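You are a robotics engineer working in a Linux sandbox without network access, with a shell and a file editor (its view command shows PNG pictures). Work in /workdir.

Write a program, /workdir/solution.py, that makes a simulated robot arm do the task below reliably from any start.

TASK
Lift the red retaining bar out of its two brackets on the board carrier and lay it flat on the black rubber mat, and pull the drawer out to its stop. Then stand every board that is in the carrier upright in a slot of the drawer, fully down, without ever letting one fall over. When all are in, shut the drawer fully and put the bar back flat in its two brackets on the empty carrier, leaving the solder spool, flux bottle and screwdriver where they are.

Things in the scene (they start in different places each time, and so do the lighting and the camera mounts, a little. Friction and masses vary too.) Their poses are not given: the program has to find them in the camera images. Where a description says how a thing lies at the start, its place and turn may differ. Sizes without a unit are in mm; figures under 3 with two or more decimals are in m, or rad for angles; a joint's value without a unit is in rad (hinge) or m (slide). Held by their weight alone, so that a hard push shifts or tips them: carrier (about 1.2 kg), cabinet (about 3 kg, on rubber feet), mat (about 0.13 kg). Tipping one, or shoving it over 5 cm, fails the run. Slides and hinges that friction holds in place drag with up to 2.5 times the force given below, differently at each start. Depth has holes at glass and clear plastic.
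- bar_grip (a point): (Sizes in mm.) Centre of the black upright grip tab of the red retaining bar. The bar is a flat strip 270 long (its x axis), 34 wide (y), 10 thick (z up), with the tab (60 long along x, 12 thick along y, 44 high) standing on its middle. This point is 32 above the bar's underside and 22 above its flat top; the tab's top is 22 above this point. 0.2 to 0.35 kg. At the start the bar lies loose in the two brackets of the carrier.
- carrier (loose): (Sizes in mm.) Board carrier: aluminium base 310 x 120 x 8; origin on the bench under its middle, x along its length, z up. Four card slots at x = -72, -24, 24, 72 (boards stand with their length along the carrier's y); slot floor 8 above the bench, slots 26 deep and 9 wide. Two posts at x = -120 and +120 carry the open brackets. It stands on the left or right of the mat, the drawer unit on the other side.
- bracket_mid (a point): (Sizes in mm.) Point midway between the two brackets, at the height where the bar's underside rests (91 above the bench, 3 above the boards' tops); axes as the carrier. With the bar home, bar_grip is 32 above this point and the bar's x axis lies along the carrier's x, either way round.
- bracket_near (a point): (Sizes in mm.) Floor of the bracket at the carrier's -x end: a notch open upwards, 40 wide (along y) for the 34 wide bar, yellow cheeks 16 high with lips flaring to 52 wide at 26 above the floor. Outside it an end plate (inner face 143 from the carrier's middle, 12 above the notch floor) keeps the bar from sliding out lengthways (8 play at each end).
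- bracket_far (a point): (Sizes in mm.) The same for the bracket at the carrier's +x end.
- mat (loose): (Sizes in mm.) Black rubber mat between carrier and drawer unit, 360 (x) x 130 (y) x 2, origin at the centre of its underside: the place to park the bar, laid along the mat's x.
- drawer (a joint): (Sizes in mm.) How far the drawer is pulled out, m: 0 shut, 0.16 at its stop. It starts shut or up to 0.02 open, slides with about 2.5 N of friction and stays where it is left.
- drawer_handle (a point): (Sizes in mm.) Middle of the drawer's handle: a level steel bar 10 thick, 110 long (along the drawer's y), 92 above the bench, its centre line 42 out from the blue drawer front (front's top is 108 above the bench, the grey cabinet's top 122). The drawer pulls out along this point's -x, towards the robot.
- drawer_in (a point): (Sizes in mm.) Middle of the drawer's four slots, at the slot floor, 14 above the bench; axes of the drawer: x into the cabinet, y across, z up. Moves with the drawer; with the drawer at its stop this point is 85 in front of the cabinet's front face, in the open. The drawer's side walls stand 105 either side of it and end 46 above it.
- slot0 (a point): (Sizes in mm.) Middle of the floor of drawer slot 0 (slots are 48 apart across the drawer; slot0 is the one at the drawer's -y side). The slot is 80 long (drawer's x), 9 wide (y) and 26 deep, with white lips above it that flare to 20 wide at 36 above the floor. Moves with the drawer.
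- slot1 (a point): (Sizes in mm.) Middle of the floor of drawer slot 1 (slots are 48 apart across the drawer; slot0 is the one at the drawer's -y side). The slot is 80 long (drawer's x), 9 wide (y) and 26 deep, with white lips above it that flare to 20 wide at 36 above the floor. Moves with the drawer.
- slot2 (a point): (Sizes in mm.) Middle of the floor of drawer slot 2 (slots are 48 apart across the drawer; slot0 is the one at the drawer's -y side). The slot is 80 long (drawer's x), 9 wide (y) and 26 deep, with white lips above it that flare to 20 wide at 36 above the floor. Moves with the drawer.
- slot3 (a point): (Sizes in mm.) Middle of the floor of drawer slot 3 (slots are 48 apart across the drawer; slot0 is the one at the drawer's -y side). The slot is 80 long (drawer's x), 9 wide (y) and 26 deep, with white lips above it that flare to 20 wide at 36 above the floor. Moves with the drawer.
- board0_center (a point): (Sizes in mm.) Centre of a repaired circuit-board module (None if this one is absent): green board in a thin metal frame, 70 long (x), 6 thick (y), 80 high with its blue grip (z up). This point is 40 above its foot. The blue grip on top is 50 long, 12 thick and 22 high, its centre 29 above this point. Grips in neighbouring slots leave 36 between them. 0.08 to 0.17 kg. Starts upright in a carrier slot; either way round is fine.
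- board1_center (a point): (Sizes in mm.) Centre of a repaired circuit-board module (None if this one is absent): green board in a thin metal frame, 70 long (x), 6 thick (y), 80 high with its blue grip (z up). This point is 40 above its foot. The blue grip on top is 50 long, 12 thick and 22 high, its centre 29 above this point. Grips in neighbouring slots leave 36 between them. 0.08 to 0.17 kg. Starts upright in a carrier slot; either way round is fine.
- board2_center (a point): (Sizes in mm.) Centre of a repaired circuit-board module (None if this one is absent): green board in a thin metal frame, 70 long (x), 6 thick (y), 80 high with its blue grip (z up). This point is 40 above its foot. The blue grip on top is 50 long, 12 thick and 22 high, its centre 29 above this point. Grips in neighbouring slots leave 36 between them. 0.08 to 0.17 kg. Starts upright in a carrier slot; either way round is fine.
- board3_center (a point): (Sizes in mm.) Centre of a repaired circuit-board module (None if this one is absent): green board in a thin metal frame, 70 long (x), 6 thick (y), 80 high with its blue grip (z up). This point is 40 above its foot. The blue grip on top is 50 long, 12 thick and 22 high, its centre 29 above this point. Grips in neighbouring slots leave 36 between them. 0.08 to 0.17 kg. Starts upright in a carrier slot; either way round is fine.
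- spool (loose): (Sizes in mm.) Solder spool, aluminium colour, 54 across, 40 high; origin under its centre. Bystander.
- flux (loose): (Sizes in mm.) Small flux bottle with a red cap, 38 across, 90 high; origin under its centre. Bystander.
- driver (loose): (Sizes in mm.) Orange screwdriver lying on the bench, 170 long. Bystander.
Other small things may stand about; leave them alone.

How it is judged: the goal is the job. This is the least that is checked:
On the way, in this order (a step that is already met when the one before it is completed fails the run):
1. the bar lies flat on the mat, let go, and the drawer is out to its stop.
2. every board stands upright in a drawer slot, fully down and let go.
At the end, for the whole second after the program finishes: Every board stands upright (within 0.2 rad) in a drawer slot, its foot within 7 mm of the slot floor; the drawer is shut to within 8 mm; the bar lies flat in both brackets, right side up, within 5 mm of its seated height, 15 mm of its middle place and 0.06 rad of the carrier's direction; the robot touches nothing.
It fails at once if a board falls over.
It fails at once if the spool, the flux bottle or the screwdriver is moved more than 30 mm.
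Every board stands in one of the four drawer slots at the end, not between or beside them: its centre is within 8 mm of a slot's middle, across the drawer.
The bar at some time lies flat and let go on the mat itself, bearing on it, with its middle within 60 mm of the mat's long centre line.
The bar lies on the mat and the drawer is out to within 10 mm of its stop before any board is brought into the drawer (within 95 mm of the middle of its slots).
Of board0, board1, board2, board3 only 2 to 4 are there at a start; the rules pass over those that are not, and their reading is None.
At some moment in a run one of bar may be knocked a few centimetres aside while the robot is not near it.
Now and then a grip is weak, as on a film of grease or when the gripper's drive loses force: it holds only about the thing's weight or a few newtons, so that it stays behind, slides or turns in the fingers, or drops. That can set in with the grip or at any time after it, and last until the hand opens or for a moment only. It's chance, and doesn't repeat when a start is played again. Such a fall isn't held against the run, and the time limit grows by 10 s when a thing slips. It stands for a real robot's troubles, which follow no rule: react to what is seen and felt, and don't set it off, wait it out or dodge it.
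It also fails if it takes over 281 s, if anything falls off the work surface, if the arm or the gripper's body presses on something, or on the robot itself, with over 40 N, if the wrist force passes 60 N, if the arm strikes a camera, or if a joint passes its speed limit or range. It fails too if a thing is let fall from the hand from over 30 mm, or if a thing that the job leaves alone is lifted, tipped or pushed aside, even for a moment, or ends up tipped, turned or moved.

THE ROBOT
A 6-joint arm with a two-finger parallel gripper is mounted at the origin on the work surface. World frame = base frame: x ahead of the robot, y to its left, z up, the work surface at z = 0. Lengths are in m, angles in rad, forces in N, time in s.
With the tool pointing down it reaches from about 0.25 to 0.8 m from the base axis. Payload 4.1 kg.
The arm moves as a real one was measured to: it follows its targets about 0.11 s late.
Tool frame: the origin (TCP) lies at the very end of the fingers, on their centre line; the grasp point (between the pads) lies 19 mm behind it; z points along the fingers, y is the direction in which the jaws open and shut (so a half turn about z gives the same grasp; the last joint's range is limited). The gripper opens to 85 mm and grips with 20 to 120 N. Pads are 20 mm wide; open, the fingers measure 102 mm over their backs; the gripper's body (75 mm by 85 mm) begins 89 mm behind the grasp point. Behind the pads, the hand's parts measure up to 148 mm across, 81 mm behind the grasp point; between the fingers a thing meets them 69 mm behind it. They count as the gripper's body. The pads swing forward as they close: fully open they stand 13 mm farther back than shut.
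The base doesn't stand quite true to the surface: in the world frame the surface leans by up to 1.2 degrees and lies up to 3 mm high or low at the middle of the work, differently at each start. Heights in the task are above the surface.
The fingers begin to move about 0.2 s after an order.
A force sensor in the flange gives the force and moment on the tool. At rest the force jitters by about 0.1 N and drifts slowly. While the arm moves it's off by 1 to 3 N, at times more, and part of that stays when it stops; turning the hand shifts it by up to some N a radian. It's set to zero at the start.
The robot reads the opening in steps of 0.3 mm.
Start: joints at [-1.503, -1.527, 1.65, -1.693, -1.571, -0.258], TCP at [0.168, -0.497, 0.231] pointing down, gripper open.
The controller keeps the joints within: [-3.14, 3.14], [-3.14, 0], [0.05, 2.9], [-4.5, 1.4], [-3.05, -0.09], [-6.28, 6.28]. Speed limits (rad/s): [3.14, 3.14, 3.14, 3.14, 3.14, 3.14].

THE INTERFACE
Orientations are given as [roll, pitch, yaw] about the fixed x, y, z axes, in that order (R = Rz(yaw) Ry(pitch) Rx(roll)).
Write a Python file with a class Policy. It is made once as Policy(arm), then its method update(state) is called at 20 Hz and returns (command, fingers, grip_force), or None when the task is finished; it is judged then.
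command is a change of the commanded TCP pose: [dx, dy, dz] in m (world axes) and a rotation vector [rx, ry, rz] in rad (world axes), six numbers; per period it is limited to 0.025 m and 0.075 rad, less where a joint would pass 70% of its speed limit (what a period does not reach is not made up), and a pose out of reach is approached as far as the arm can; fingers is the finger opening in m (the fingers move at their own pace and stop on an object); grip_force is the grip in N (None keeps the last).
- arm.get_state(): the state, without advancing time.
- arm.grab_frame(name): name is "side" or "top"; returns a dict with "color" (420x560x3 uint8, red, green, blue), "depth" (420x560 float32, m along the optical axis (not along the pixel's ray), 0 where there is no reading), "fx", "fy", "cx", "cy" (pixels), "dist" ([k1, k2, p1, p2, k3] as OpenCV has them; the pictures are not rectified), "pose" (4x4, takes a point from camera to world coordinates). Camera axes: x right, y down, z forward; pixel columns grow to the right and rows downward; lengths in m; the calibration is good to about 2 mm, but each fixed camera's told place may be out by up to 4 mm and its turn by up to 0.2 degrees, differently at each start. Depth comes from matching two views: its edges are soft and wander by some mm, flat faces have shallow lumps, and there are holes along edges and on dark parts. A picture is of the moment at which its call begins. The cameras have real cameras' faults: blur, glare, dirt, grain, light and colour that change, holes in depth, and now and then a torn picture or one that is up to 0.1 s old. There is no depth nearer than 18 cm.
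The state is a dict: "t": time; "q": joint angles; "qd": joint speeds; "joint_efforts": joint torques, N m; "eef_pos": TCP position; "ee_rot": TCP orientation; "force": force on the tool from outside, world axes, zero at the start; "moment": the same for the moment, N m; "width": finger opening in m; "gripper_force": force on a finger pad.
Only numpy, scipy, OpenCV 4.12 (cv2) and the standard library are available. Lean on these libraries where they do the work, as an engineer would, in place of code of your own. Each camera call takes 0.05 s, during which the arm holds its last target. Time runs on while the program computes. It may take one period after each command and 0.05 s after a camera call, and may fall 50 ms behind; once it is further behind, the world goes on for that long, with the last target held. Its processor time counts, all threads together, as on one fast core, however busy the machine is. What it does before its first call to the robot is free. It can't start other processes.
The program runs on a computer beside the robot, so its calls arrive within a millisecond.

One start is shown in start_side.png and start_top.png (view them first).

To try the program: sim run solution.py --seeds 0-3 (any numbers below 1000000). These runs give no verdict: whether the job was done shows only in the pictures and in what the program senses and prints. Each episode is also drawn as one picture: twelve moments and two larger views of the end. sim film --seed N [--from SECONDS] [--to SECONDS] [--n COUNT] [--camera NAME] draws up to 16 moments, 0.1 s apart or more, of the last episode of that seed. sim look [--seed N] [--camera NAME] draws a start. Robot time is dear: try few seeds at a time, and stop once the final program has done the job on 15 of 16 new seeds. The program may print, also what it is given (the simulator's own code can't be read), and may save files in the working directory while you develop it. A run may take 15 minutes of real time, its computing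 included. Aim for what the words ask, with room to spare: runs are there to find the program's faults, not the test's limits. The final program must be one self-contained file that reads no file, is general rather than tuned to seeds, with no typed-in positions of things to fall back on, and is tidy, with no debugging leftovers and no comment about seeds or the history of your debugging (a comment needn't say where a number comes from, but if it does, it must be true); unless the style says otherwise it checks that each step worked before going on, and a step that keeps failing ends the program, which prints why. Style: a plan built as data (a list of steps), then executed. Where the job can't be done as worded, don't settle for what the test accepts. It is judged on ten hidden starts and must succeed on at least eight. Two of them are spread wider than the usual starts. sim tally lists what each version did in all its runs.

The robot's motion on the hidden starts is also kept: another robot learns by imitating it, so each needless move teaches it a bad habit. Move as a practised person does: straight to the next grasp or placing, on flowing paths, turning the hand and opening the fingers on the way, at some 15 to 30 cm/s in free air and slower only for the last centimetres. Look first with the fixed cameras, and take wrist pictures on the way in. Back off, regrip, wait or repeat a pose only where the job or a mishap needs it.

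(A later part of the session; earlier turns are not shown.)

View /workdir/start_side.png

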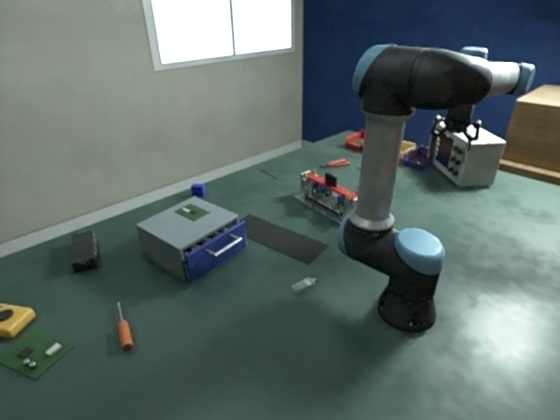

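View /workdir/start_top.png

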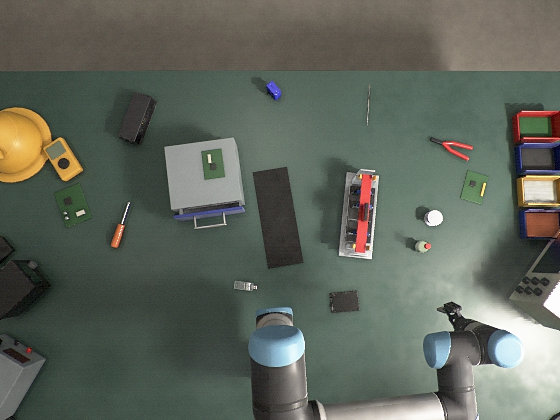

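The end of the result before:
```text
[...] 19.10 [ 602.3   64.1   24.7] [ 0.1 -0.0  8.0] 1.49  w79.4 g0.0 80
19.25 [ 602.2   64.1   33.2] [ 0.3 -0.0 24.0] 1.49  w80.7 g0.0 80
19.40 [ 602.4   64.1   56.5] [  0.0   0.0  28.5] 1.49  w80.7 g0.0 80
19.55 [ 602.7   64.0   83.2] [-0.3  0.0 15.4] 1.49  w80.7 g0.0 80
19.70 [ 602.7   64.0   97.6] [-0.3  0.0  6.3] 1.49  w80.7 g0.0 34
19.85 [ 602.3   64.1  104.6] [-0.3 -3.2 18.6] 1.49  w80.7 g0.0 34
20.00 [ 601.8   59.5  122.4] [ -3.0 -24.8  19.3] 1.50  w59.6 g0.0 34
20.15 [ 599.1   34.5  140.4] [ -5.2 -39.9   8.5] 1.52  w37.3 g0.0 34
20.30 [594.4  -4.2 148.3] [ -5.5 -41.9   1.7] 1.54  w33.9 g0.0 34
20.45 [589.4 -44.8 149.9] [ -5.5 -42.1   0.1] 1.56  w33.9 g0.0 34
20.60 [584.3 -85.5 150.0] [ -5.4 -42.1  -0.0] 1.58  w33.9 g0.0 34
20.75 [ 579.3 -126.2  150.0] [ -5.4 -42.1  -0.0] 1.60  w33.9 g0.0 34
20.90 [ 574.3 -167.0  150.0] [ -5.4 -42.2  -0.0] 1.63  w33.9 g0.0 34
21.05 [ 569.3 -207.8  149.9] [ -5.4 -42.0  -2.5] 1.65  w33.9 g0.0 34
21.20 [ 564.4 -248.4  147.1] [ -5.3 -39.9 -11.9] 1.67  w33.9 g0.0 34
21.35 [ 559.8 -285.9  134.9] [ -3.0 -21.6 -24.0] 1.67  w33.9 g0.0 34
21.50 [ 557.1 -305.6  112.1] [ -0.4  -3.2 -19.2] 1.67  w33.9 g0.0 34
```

```bash
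cd /workdir && md5sum solution.py && sim run solution.py --seeds 5000-5007 > dev/f6.txt; grep -v -E 'none there|printed|survey|drawn' dev/f6.txt
```

```text
ab8620dffa1ea290cf79d033883d8475  solution.py
seed 5000: ran (75.14 s, 0.39 s of it while the program computed)
  peaks (forces smoothed over 0.04 s; joint_speed as a share of its limit): {'wrist_N': 24.53, 'joint_speed': 0.43}
    park the bar: set down -0.1 mm from the height expected
    open the drawer: trying again, because the bar is not to be seen well on the mat
    park the bar: set down -0.0 mm from the height expected
    open the drawer: it is out
    stow board 0: trying again, because the board slid in the fingers
    stow board 0: in drawer slot 3, set down -0.2 mm from the height expected
    stow board 1: in drawer slot 2, set down -0.2 mm from the height expected
    stow board 2: trying again, because the board slid in the fingers
    stow board 2: in drawer slot 1, set down -0.3 mm from the height expected
    stow board 3: in drawer slot 0, set down -0.3 mm from the height expected
    shut the drawer: shut
    put the bar back: set down +0.2 mm from the height expected
    lift the hand clear and check: done, 4 boards stowed, the drawer 0 mm from shut
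seed 5001: ran (60.03 s, 0.48 s of it while the program computed)
  peaks (forces smoothed over 0.04 s; joint_speed as a share of its limit): {'wrist_N': 22.19, 'joint_speed': 0.29}
    park the bar: set down -0.7 mm from the height expected
    open the drawer: out by 161 mm
    stow board 0: in drawer slot 3, set down -1.0 mm from the height expected
    stow board 1: in drawer slot 2, set down -1.1 mm from the height expected
    stow board 2: in drawer slot 1, set down -1.1 mm from the height expected
    stow board 3: trying again, because the board slid in the fingers
    stow board 3: in drawer slot 0, set down -1.2 mm from the height expected
    shut the drawer: shut; the bar has been knocked 59 mm
    put the bar back: set down +1.1 mm from the height expected
    lift the hand clear and check: done, 4 boards stowed, the drawer 1 mm from shut
seed 5002: ran (53.07 s, 0.47 s of it while the program computed)
  peaks (forces smoothed over 0.04 s; joint_speed as a share of its limit): {'wrist_N': 15.79, 'joint_speed': 0.25}
    park the bar: set down -0.3 mm from the height expected
    open the drawer: out by 160 mm
    stow board 0: in drawer slot 0, set down -0.7 mm from the height expected
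    stow board 2: trying again, because the board slid in the fingers
    stow board 2: in drawer slot 1, set down -0.6 mm from the height expected
    stow board 3: in drawer slot 2, set down -0.6 mm from the height expected
    shut the drawer: shut
    put the bar back: set down +0.6 mm from the height expected
    lift the hand clear and check: done, 3 boards stowed, the drawer 0 mm from shut
seed 5003: ran (41.43 s, 0.42 s of it while the program computed)
  peaks (forces smoothed over 0.04 s; joint_speed as a share of its limit): {'wrist_N': 18.61, 'joint_speed': 0.25}
    park the bar: set down +0.3 mm from the height expected
    open the drawer: out by 160 mm
    stow board 0: in drawer slot 0, set down +0.5 mm from the height expected
    stow board 1: in drawer slot 1, set down +0.5 mm from the height expected
    shut the drawer: shut; the bar has been knocked 59 mm
    put the bar back: set down -0.1 mm from the height expected
    lift the hand clear and check: done, 2 boards stowed, the drawer 0 mm from shut
seed 5004: ran (48.79 s, 0.44 s of it while the program computed)
  peaks (forces smoothed over 0.04 s; joint_speed as a share of its limit): {'wrist_N': 25.38, 'joint_speed': 0.24}
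    park the bar: set down +0.1 mm from the height expected
    open the drawer: out by 160 mm
    stow board 0: in drawer slot 3, set down +0.3 mm from the height expected
    stow board 1: in drawer slot 2, set down +0.2 mm from the height expected
    stow board 3: in drawer slot 1, set down +4.4 mm from the height expected, after sliding in the fingers
    shut the drawer: shut
    put the bar back: set down +0.2 mm from the height expected
    lift the hand clear and check: done, 3 boards stowed, the drawer 0 mm from shut
seed 5005: ran (54.34 s, 0.69 s of it while the program computed)
  peaks (forces smoothed over 0.04 s; joint_speed as a share of its limit): {'wrist_N': 20.19, 'joint_speed': 0.28}
    park the bar: set down -0.1 mm from the height expected
    open the drawer: out by 160 mm
    stow board 0: in drawer slot 3, set down +0.1 mm from the height expected
    stow board 1: in drawer slot 2, set down +0.2 mm from the height expected
    stow board 2: in drawer slot 1, set down -0.0 mm from the height expected
    stow board 3: in drawer slot 0, set down -0.1 mm from the height expected
    shut the drawer: shut; the bar has been knocked 47 mm
    put the bar back: set down +0.3 mm from the height expected
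    lift the hand clear and check: done, 4 boards stowed, the drawer 0 mm from shut
seed 5006: ran (50.03 s, 0.68 s of it while the program computed)
  peaks (forces smoothed over 0.04 s; joint_speed as a share of its limit): {'wrist_N': 17.53, 'joint_speed': 0.34}
    park the bar: set down -0.4 mm from the height expected
    open the drawer: out by 161 mm
    stow board 0: in drawer slot 0, set down -1.1 mm from the height expected
    stow board 1: in drawer slot 1, set down -1.2 mm from the height expected
    stow board 2: in drawer slot 2, set down -1.3 mm from the height expected
    shut the drawer: shut
    put the bar back: set down +0.7 mm from the height expected
    lift the hand clear and check: done, 3 boards stowed, the drawer 1 mm from shut
seed 5007: ran (41.04 s, 0.69 s of it while the program computed)
  peaks (forces smoothed over 0.04 s; joint_speed as a share of its limit): {'wrist_N': 16.91, 'joint_speed': 0.27}
    park the bar: set down -0.1 mm from the height expected
    open the drawer: out by 160 mm
    stow board 0: in drawer slot 3, set down -0.0 mm from the height expected
    stow board 3: in drawer slot 2, set down +0.0 mm from the height expected
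    shut the drawer: shut
    put the bar back: set down +0.2 mm from the height expected
    lift the hand clear and check: done, 2 boards stowed, the drawer 0 mm from shut
8 run
```

```bash
cd /workdir && sim run solution.py --seeds 5008-5015 > dev/f7.txt; grep -v -E 'none there|printed|survey|drawn' dev/f7.txt
python3 - <<'E'
import cv2,glob,numpy as np
for name,seeds in (('a',range(5000,5008)),('b',range(5008,5016))):
    T=[]
    for s in seeds:
        im=cv2.imread(sorted(glob.glob('pics/film_*_%d.png'%s))[-1])
        t=np.hstack([im[780:980,100:480],im[830:1030,650:1030]]); t=cv2.resize(t,None,fx=1.25,fy=1.25,interpolation=cv2.INTER_CUBIC)
        cv2.putText(t,str(s),(4,18),0,.6,(0,255,255),2); T.append(t)
    cv2.imwrite('dev/%s.png'%name,np.vstack([np.hstack(T[i:i+2]) for i in range(0,8,2)]))
E
sim tally
```

View /workdir/dev/a.png

View /workdir/dev/b.png

```text
seed 5008: ran (64.08 s, 0.18 s of it while the program computed)
  peaks (forces smoothed over 0.04 s; joint_speed as a share of its limit): {'wrist_N': 15.49, 'joint_speed': 0.26}
    park the bar: set down +0.8 mm from the height expected
    open the drawer: out by 160 mm
    stow board 0: in drawer slot 0, set down +0.8 mm from the height expected
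    stow board 1: in drawer slot 1, set down +0.6 mm from the height expected
    stow board 2: in drawer slot 2, set down -2.4 mm from the height expected, after sliding in the fingers
    stow board 3: in drawer slot 3, set down +0.4 mm from the height expected
    shut the drawer: shut
    put the bar back: trying again, because the bar slid in the fingers
    put the bar back: set down -0.5 mm from the height expected
    lift the hand clear and check: done, 4 boards stowed, the drawer 0 mm from shut
seed 5009: ran (41.83 s, 0.28 s of it while the program computed)
  peaks (forces smoothed over 0.04 s; joint_speed as a share of its limit): {'wrist_N': 19.75, 'joint_speed': 0.32}
    park the bar: set down -1.2 mm from the height expected
    open the drawer: out by 159 mm
    stow board 0: in drawer slot 3, set down -1.6 mm from the height expected
    stow board 2: in drawer slot 2, set down -1.7 mm from the height expected
    shut the drawer: shut
    put the bar back: set down +1.4 mm from the height expected
    lift the hand clear and check: done, 2 boards stowed, the drawer 1 mm from shut
seed 5010: ran (53.94 s, 0.34 s of it while the program computed)
  peaks (forces smoothed over 0.04 s; joint_speed as a share of its limit): {'wrist_N': 16.97, 'joint_speed': 0.28}
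    park the bar: set down -0.3 mm from the height expected
    open the drawer: out by 160 mm
    stow board 0: in drawer slot 3, set down -0.6 mm from the height expected
    stow board 1: in drawer slot 2, set down -0.6 mm from the height expected
    stow board 2: in drawer slot 1, set down -0.7 mm from the height expected
    stow board 3: in drawer slot 0, set down -0.7 mm from the height expected
    shut the drawer: shut
    put the bar back: set down +0.5 mm from the height expected
    lift the hand clear and check: done, 4 boards stowed, the drawer 0 mm from shut
seed 5011: ran (39.67 s, 0.12 s of it while the program computed)
  peaks (forces smoothed over 0.04 s; joint_speed as a share of its limit): {'wrist_N': 20.97, 'joint_speed': 0.36}
    park the bar: set down +0.6 mm from the height expected
    open the drawer: out by 161 mm
    stow board 1: in drawer slot 0, set down +0.9 mm from the height expected
    stow board 3: in drawer slot 1, set down -3.7 mm from the height expected
    shut the drawer: shut; the bar has been knocked 55 mm
    put the bar back: set down -0.5 mm from the height expected
    lift the hand clear and check: done, 2 boards stowed, the drawer 1 mm from shut
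seed 5012: ran (39.82 s, 0.37 s of it while the program computed)
  peaks (forces smoothed over 0.04 s; joint_speed as a share of its limit): {'wrist_N': 18.29, 'joint_speed': 0.23}
    park the bar: set down -0.2 mm from the height expected
    open the drawer: out by 161 mm
    stow board 0: in drawer slot 0, set down -0.5 mm from the height expected
    stow board 2: in drawer slot 1, set down -0.5 mm from the height expected
    shut the drawer: shut; the bar has been knocked 73 mm
    put the bar back: set down +0.5 mm from the height expected
    lift the hand clear and check: done, 2 boards stowed, the drawer 0 mm from shut
seed 5013: ran (37.89 s, 0.29 s of it while the program computed)
  peaks (forces smoothed over 0.04 s; joint_speed as a share of its limit): {'wrist_N': 17.87, 'joint_speed': 0.25}
    park the bar: set down -0.0 mm from the height expected
    open the drawer: out by 163 mm
    stow board 0: in drawer slot 0, set down -0.2 mm from the height expected
    stow board 3: in drawer slot 1, set down -0.1 mm from the height expected
    shut the drawer: shut
    put the bar back: set down +0.3 mm from the height expected
    lift the hand clear and check: done, 2 boards stowed, the drawer 0 mm from shut
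seed 5014: ran (45.19 s, 0.19 s of it while the program computed)
  peaks (forces smoothed over 0.04 s; joint_speed as a share of its limit): {'wrist_N': 21.11, 'joint_speed': 0.27}
    park the bar: set down +0.1 mm from the height expected
    open the drawer: out by 161 mm
    stow board 0: trying again, because the board slid in the fingers
    stow board 0: in drawer slot 0, set down +0.4 mm from the height expected
    stow board 2: in drawer slot 1, set down +0.3 mm from the height expected
    shut the drawer: shut
    put the bar back: set down +2.2 mm from the height expected, after sliding in the fingers
    lift the hand clear and check: done, 2 boards stowed, the drawer 0 mm from shut
seed 5015: ran (63.63 s, 0.43 s of it while the program computed)
  peaks (forces smoothed over 0.04 s; joint_speed as a share of its limit): {'wrist_N': 19.52, 'joint_speed': 0.51}
    park the bar: set down -0.1 mm from the height expected
    open the drawer: out by 160 mm
    stow board 0: trying again, because the board slid in the fingers
    stow board 0: in drawer slot 3, set down -6.8 mm from the height expected
    stow board 1: in drawer slot 2, set down -0.2 mm from the height expected
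    stow board 2: in drawer slot 1, set down -0.1 mm from the height expected
    stow board 3: in drawer slot 0, set down -0.2 mm from the height expected
    shut the drawer: shut; the bar has been knocked 49 mm
    put the bar back: set down +0.2 mm from the height expected
    lift the hand clear and check: done, 4 boards stowed, the drawer 0 mm from shut
8 run
versions 1-11: 33 runs
version 12, dev/grab.py: 36 runs, on seeds 100-135; peak wrist force 0 N, highest fall 0 mm, largest shift of a thing to be left alone 0 mm
version 13, dev/try.py: 4 runs, on seeds 118,120,126-127; peak wrist force 26 N, highest fall 0 mm, largest shift of a thing to be left alone 0 mm
version 14, dev/try.py: 1 runs, on seeds 10; peak wrist force 18 N, highest fall 118 mm, largest shift of a thing to be left alone 0 mm
version 15, solution.py: 12 runs, on seeds 2000-2011; peak wrist force 25 N, highest fall 0 mm, largest shift of a thing to be left alone 0 mm
version 16, dev/try.py: 2 runs, on seeds 2004,2008; peak wrist force 17 N, highest fall 0 mm, largest shift of a thing to be left alone 0 mm
version 17, dev/try.py: 6 runs, on seeds 2-4,6,10-11; peak wrist force 21 N, highest fall 0 mm, largest shift of a thing to be left alone 0 mm
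version 18, dev/try.py: 1 runs, on seeds 10; peak wrist force 13 N, highest fall 0 mm, largest shift of a thing to be left alone 0 mm
version 19, solution.py: 8 runs, on seeds 3000-3007; peak wrist force 63 N, highest fall 0 mm, largest shift of a thing to be left alone 0 mm
version 20, dev/try.py: 2 runs, on seeds 3003-3004; peak wrist force 16 N, highest fall 0 mm, largest shift of a thing to be left alone 0 mm
version 21, solution.py: 16 runs, on seeds 4000-4015; peak wrist force 58 N, highest fall 4 mm, largest shift of a thing to be left alone 0 mm
version 22, dev/try.py: 1 runs, on seeds 4015; peak wrist force 18 N, highest fall 0 mm, largest shift of a thing to be left alone 0 mm
version 23, solution.py as it stands: 16 runs, on seeds 5000-5015; peak wrist force 25 N, highest fall 0 mm, largest shift of a thing to be left alone 0 mm
```

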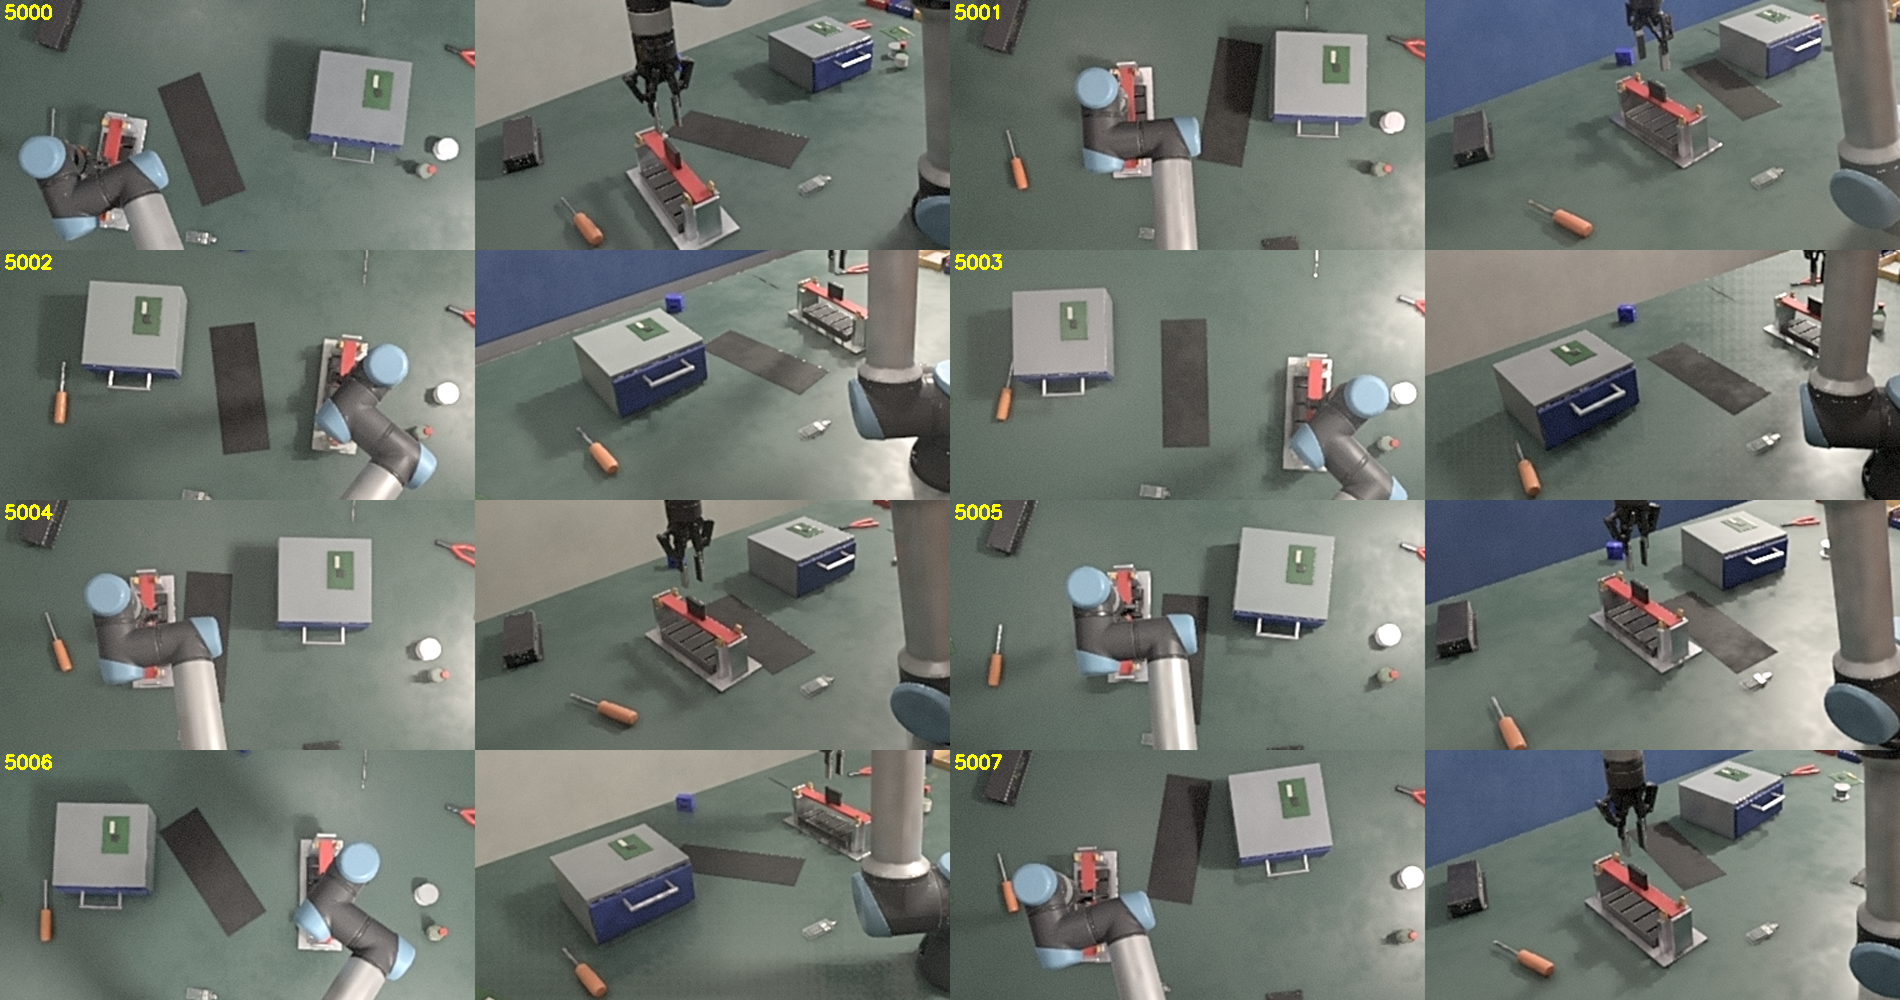

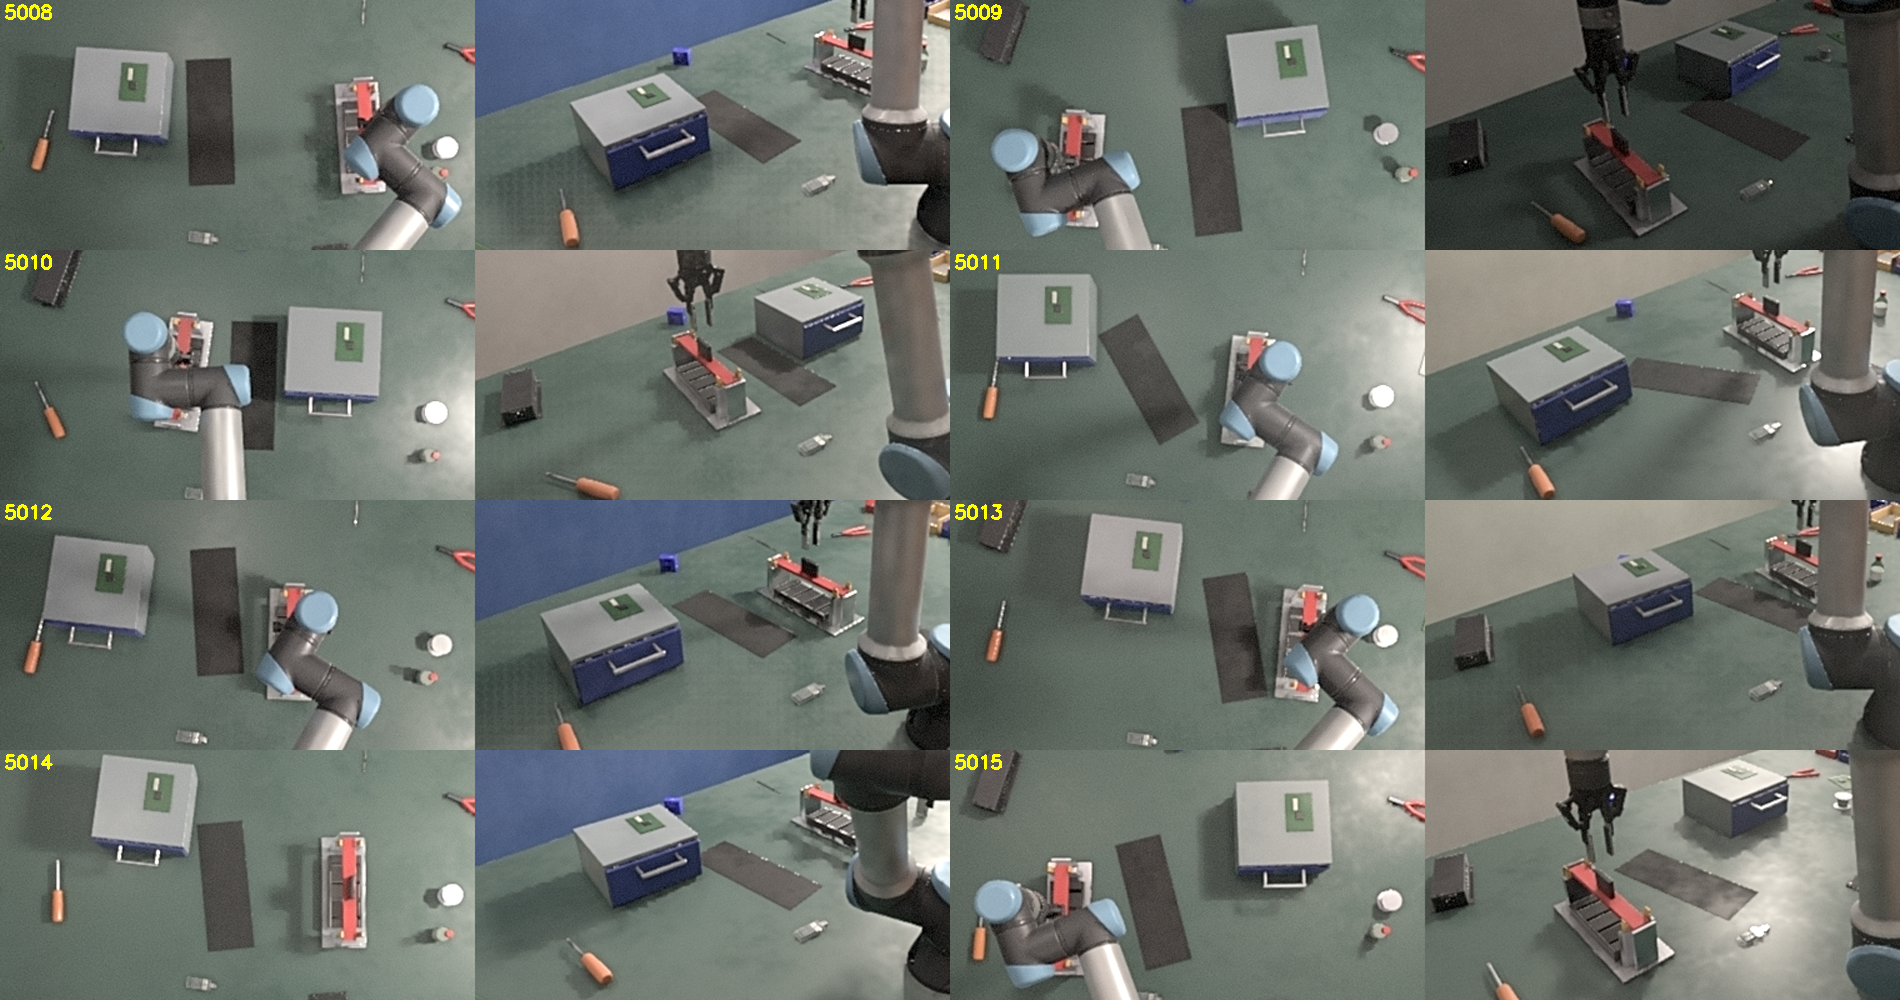

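```bash
cd /workdir && sim film --seed 5004 --from 35.5 --to 39.5 --n 4 --camera top; md5sum solution.py; wc -l solution.py; grep -n -i -E 'seed|dbg|debug|open\(|pickle|todo' solution.py; awk 'length>120' solution.py; python3 - <<'E'
import re
s=open('solution.py').read()
print([n for n in set(re.findall(r'\b[A-Z][A-Z_]{2,}\b',s))|set(re.findall(r'def (\w+)',s)) if len(re.findall(r'\b'+n+r'\b',s))<2])
E
cat dev/f6.txt dev/f7.txt | grep -c 'because the .* slid'; cat dev/f6.txt dev/f7.txt | grep -c 'after sliding'; cat dev/f6.txt dev/f7.txt | grep -c -E 'knocked|not to be seen well'
```

```text
picture: /workdir/pics/part_17_5004.png
ab8620dffa1ea290cf79d033883d8475  solution.py
1003 solution.py
['MORPH_CLOSE', 'TCP', '__call__', 'MORPH_OPEN', 'update', 'CC_STAT_AREA']
7
3
7
```

View /workdir/pics/part_17_5004.png

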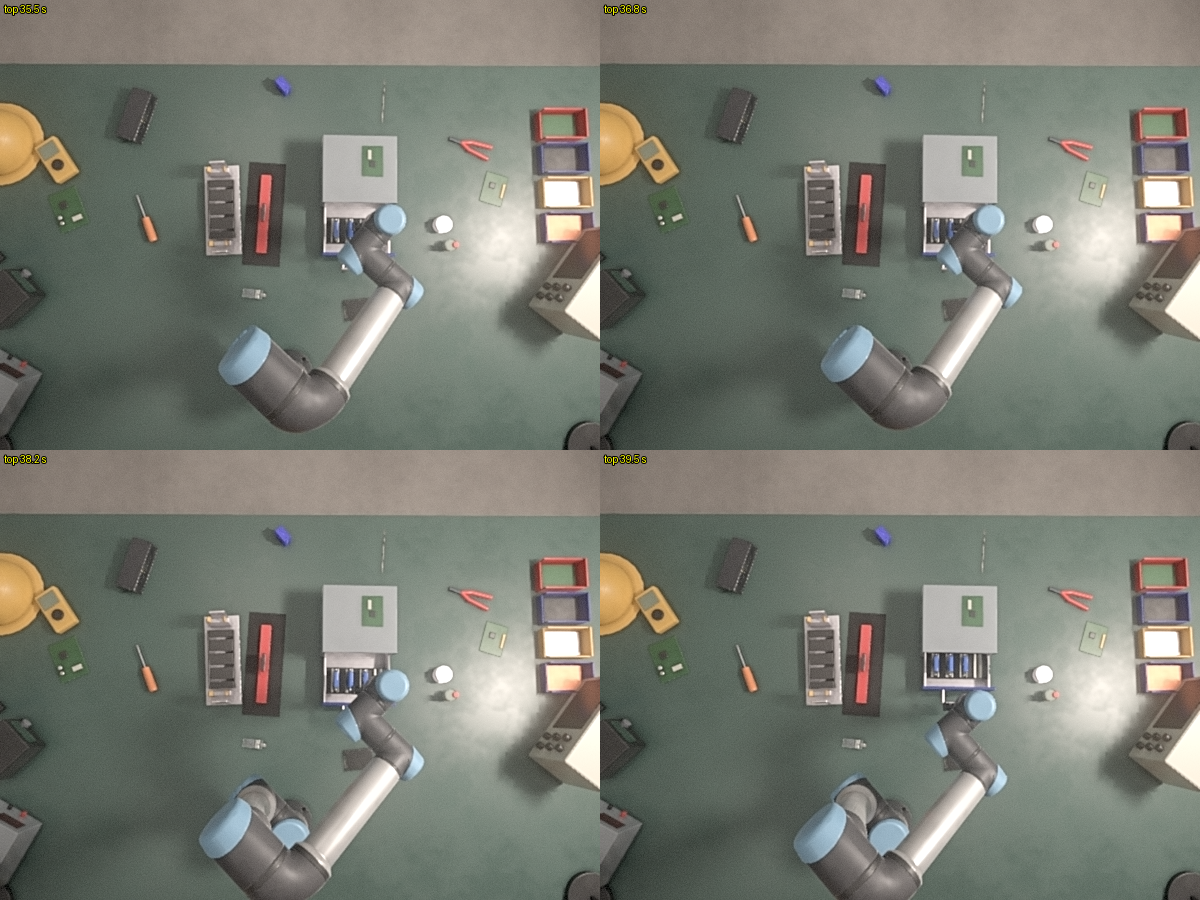

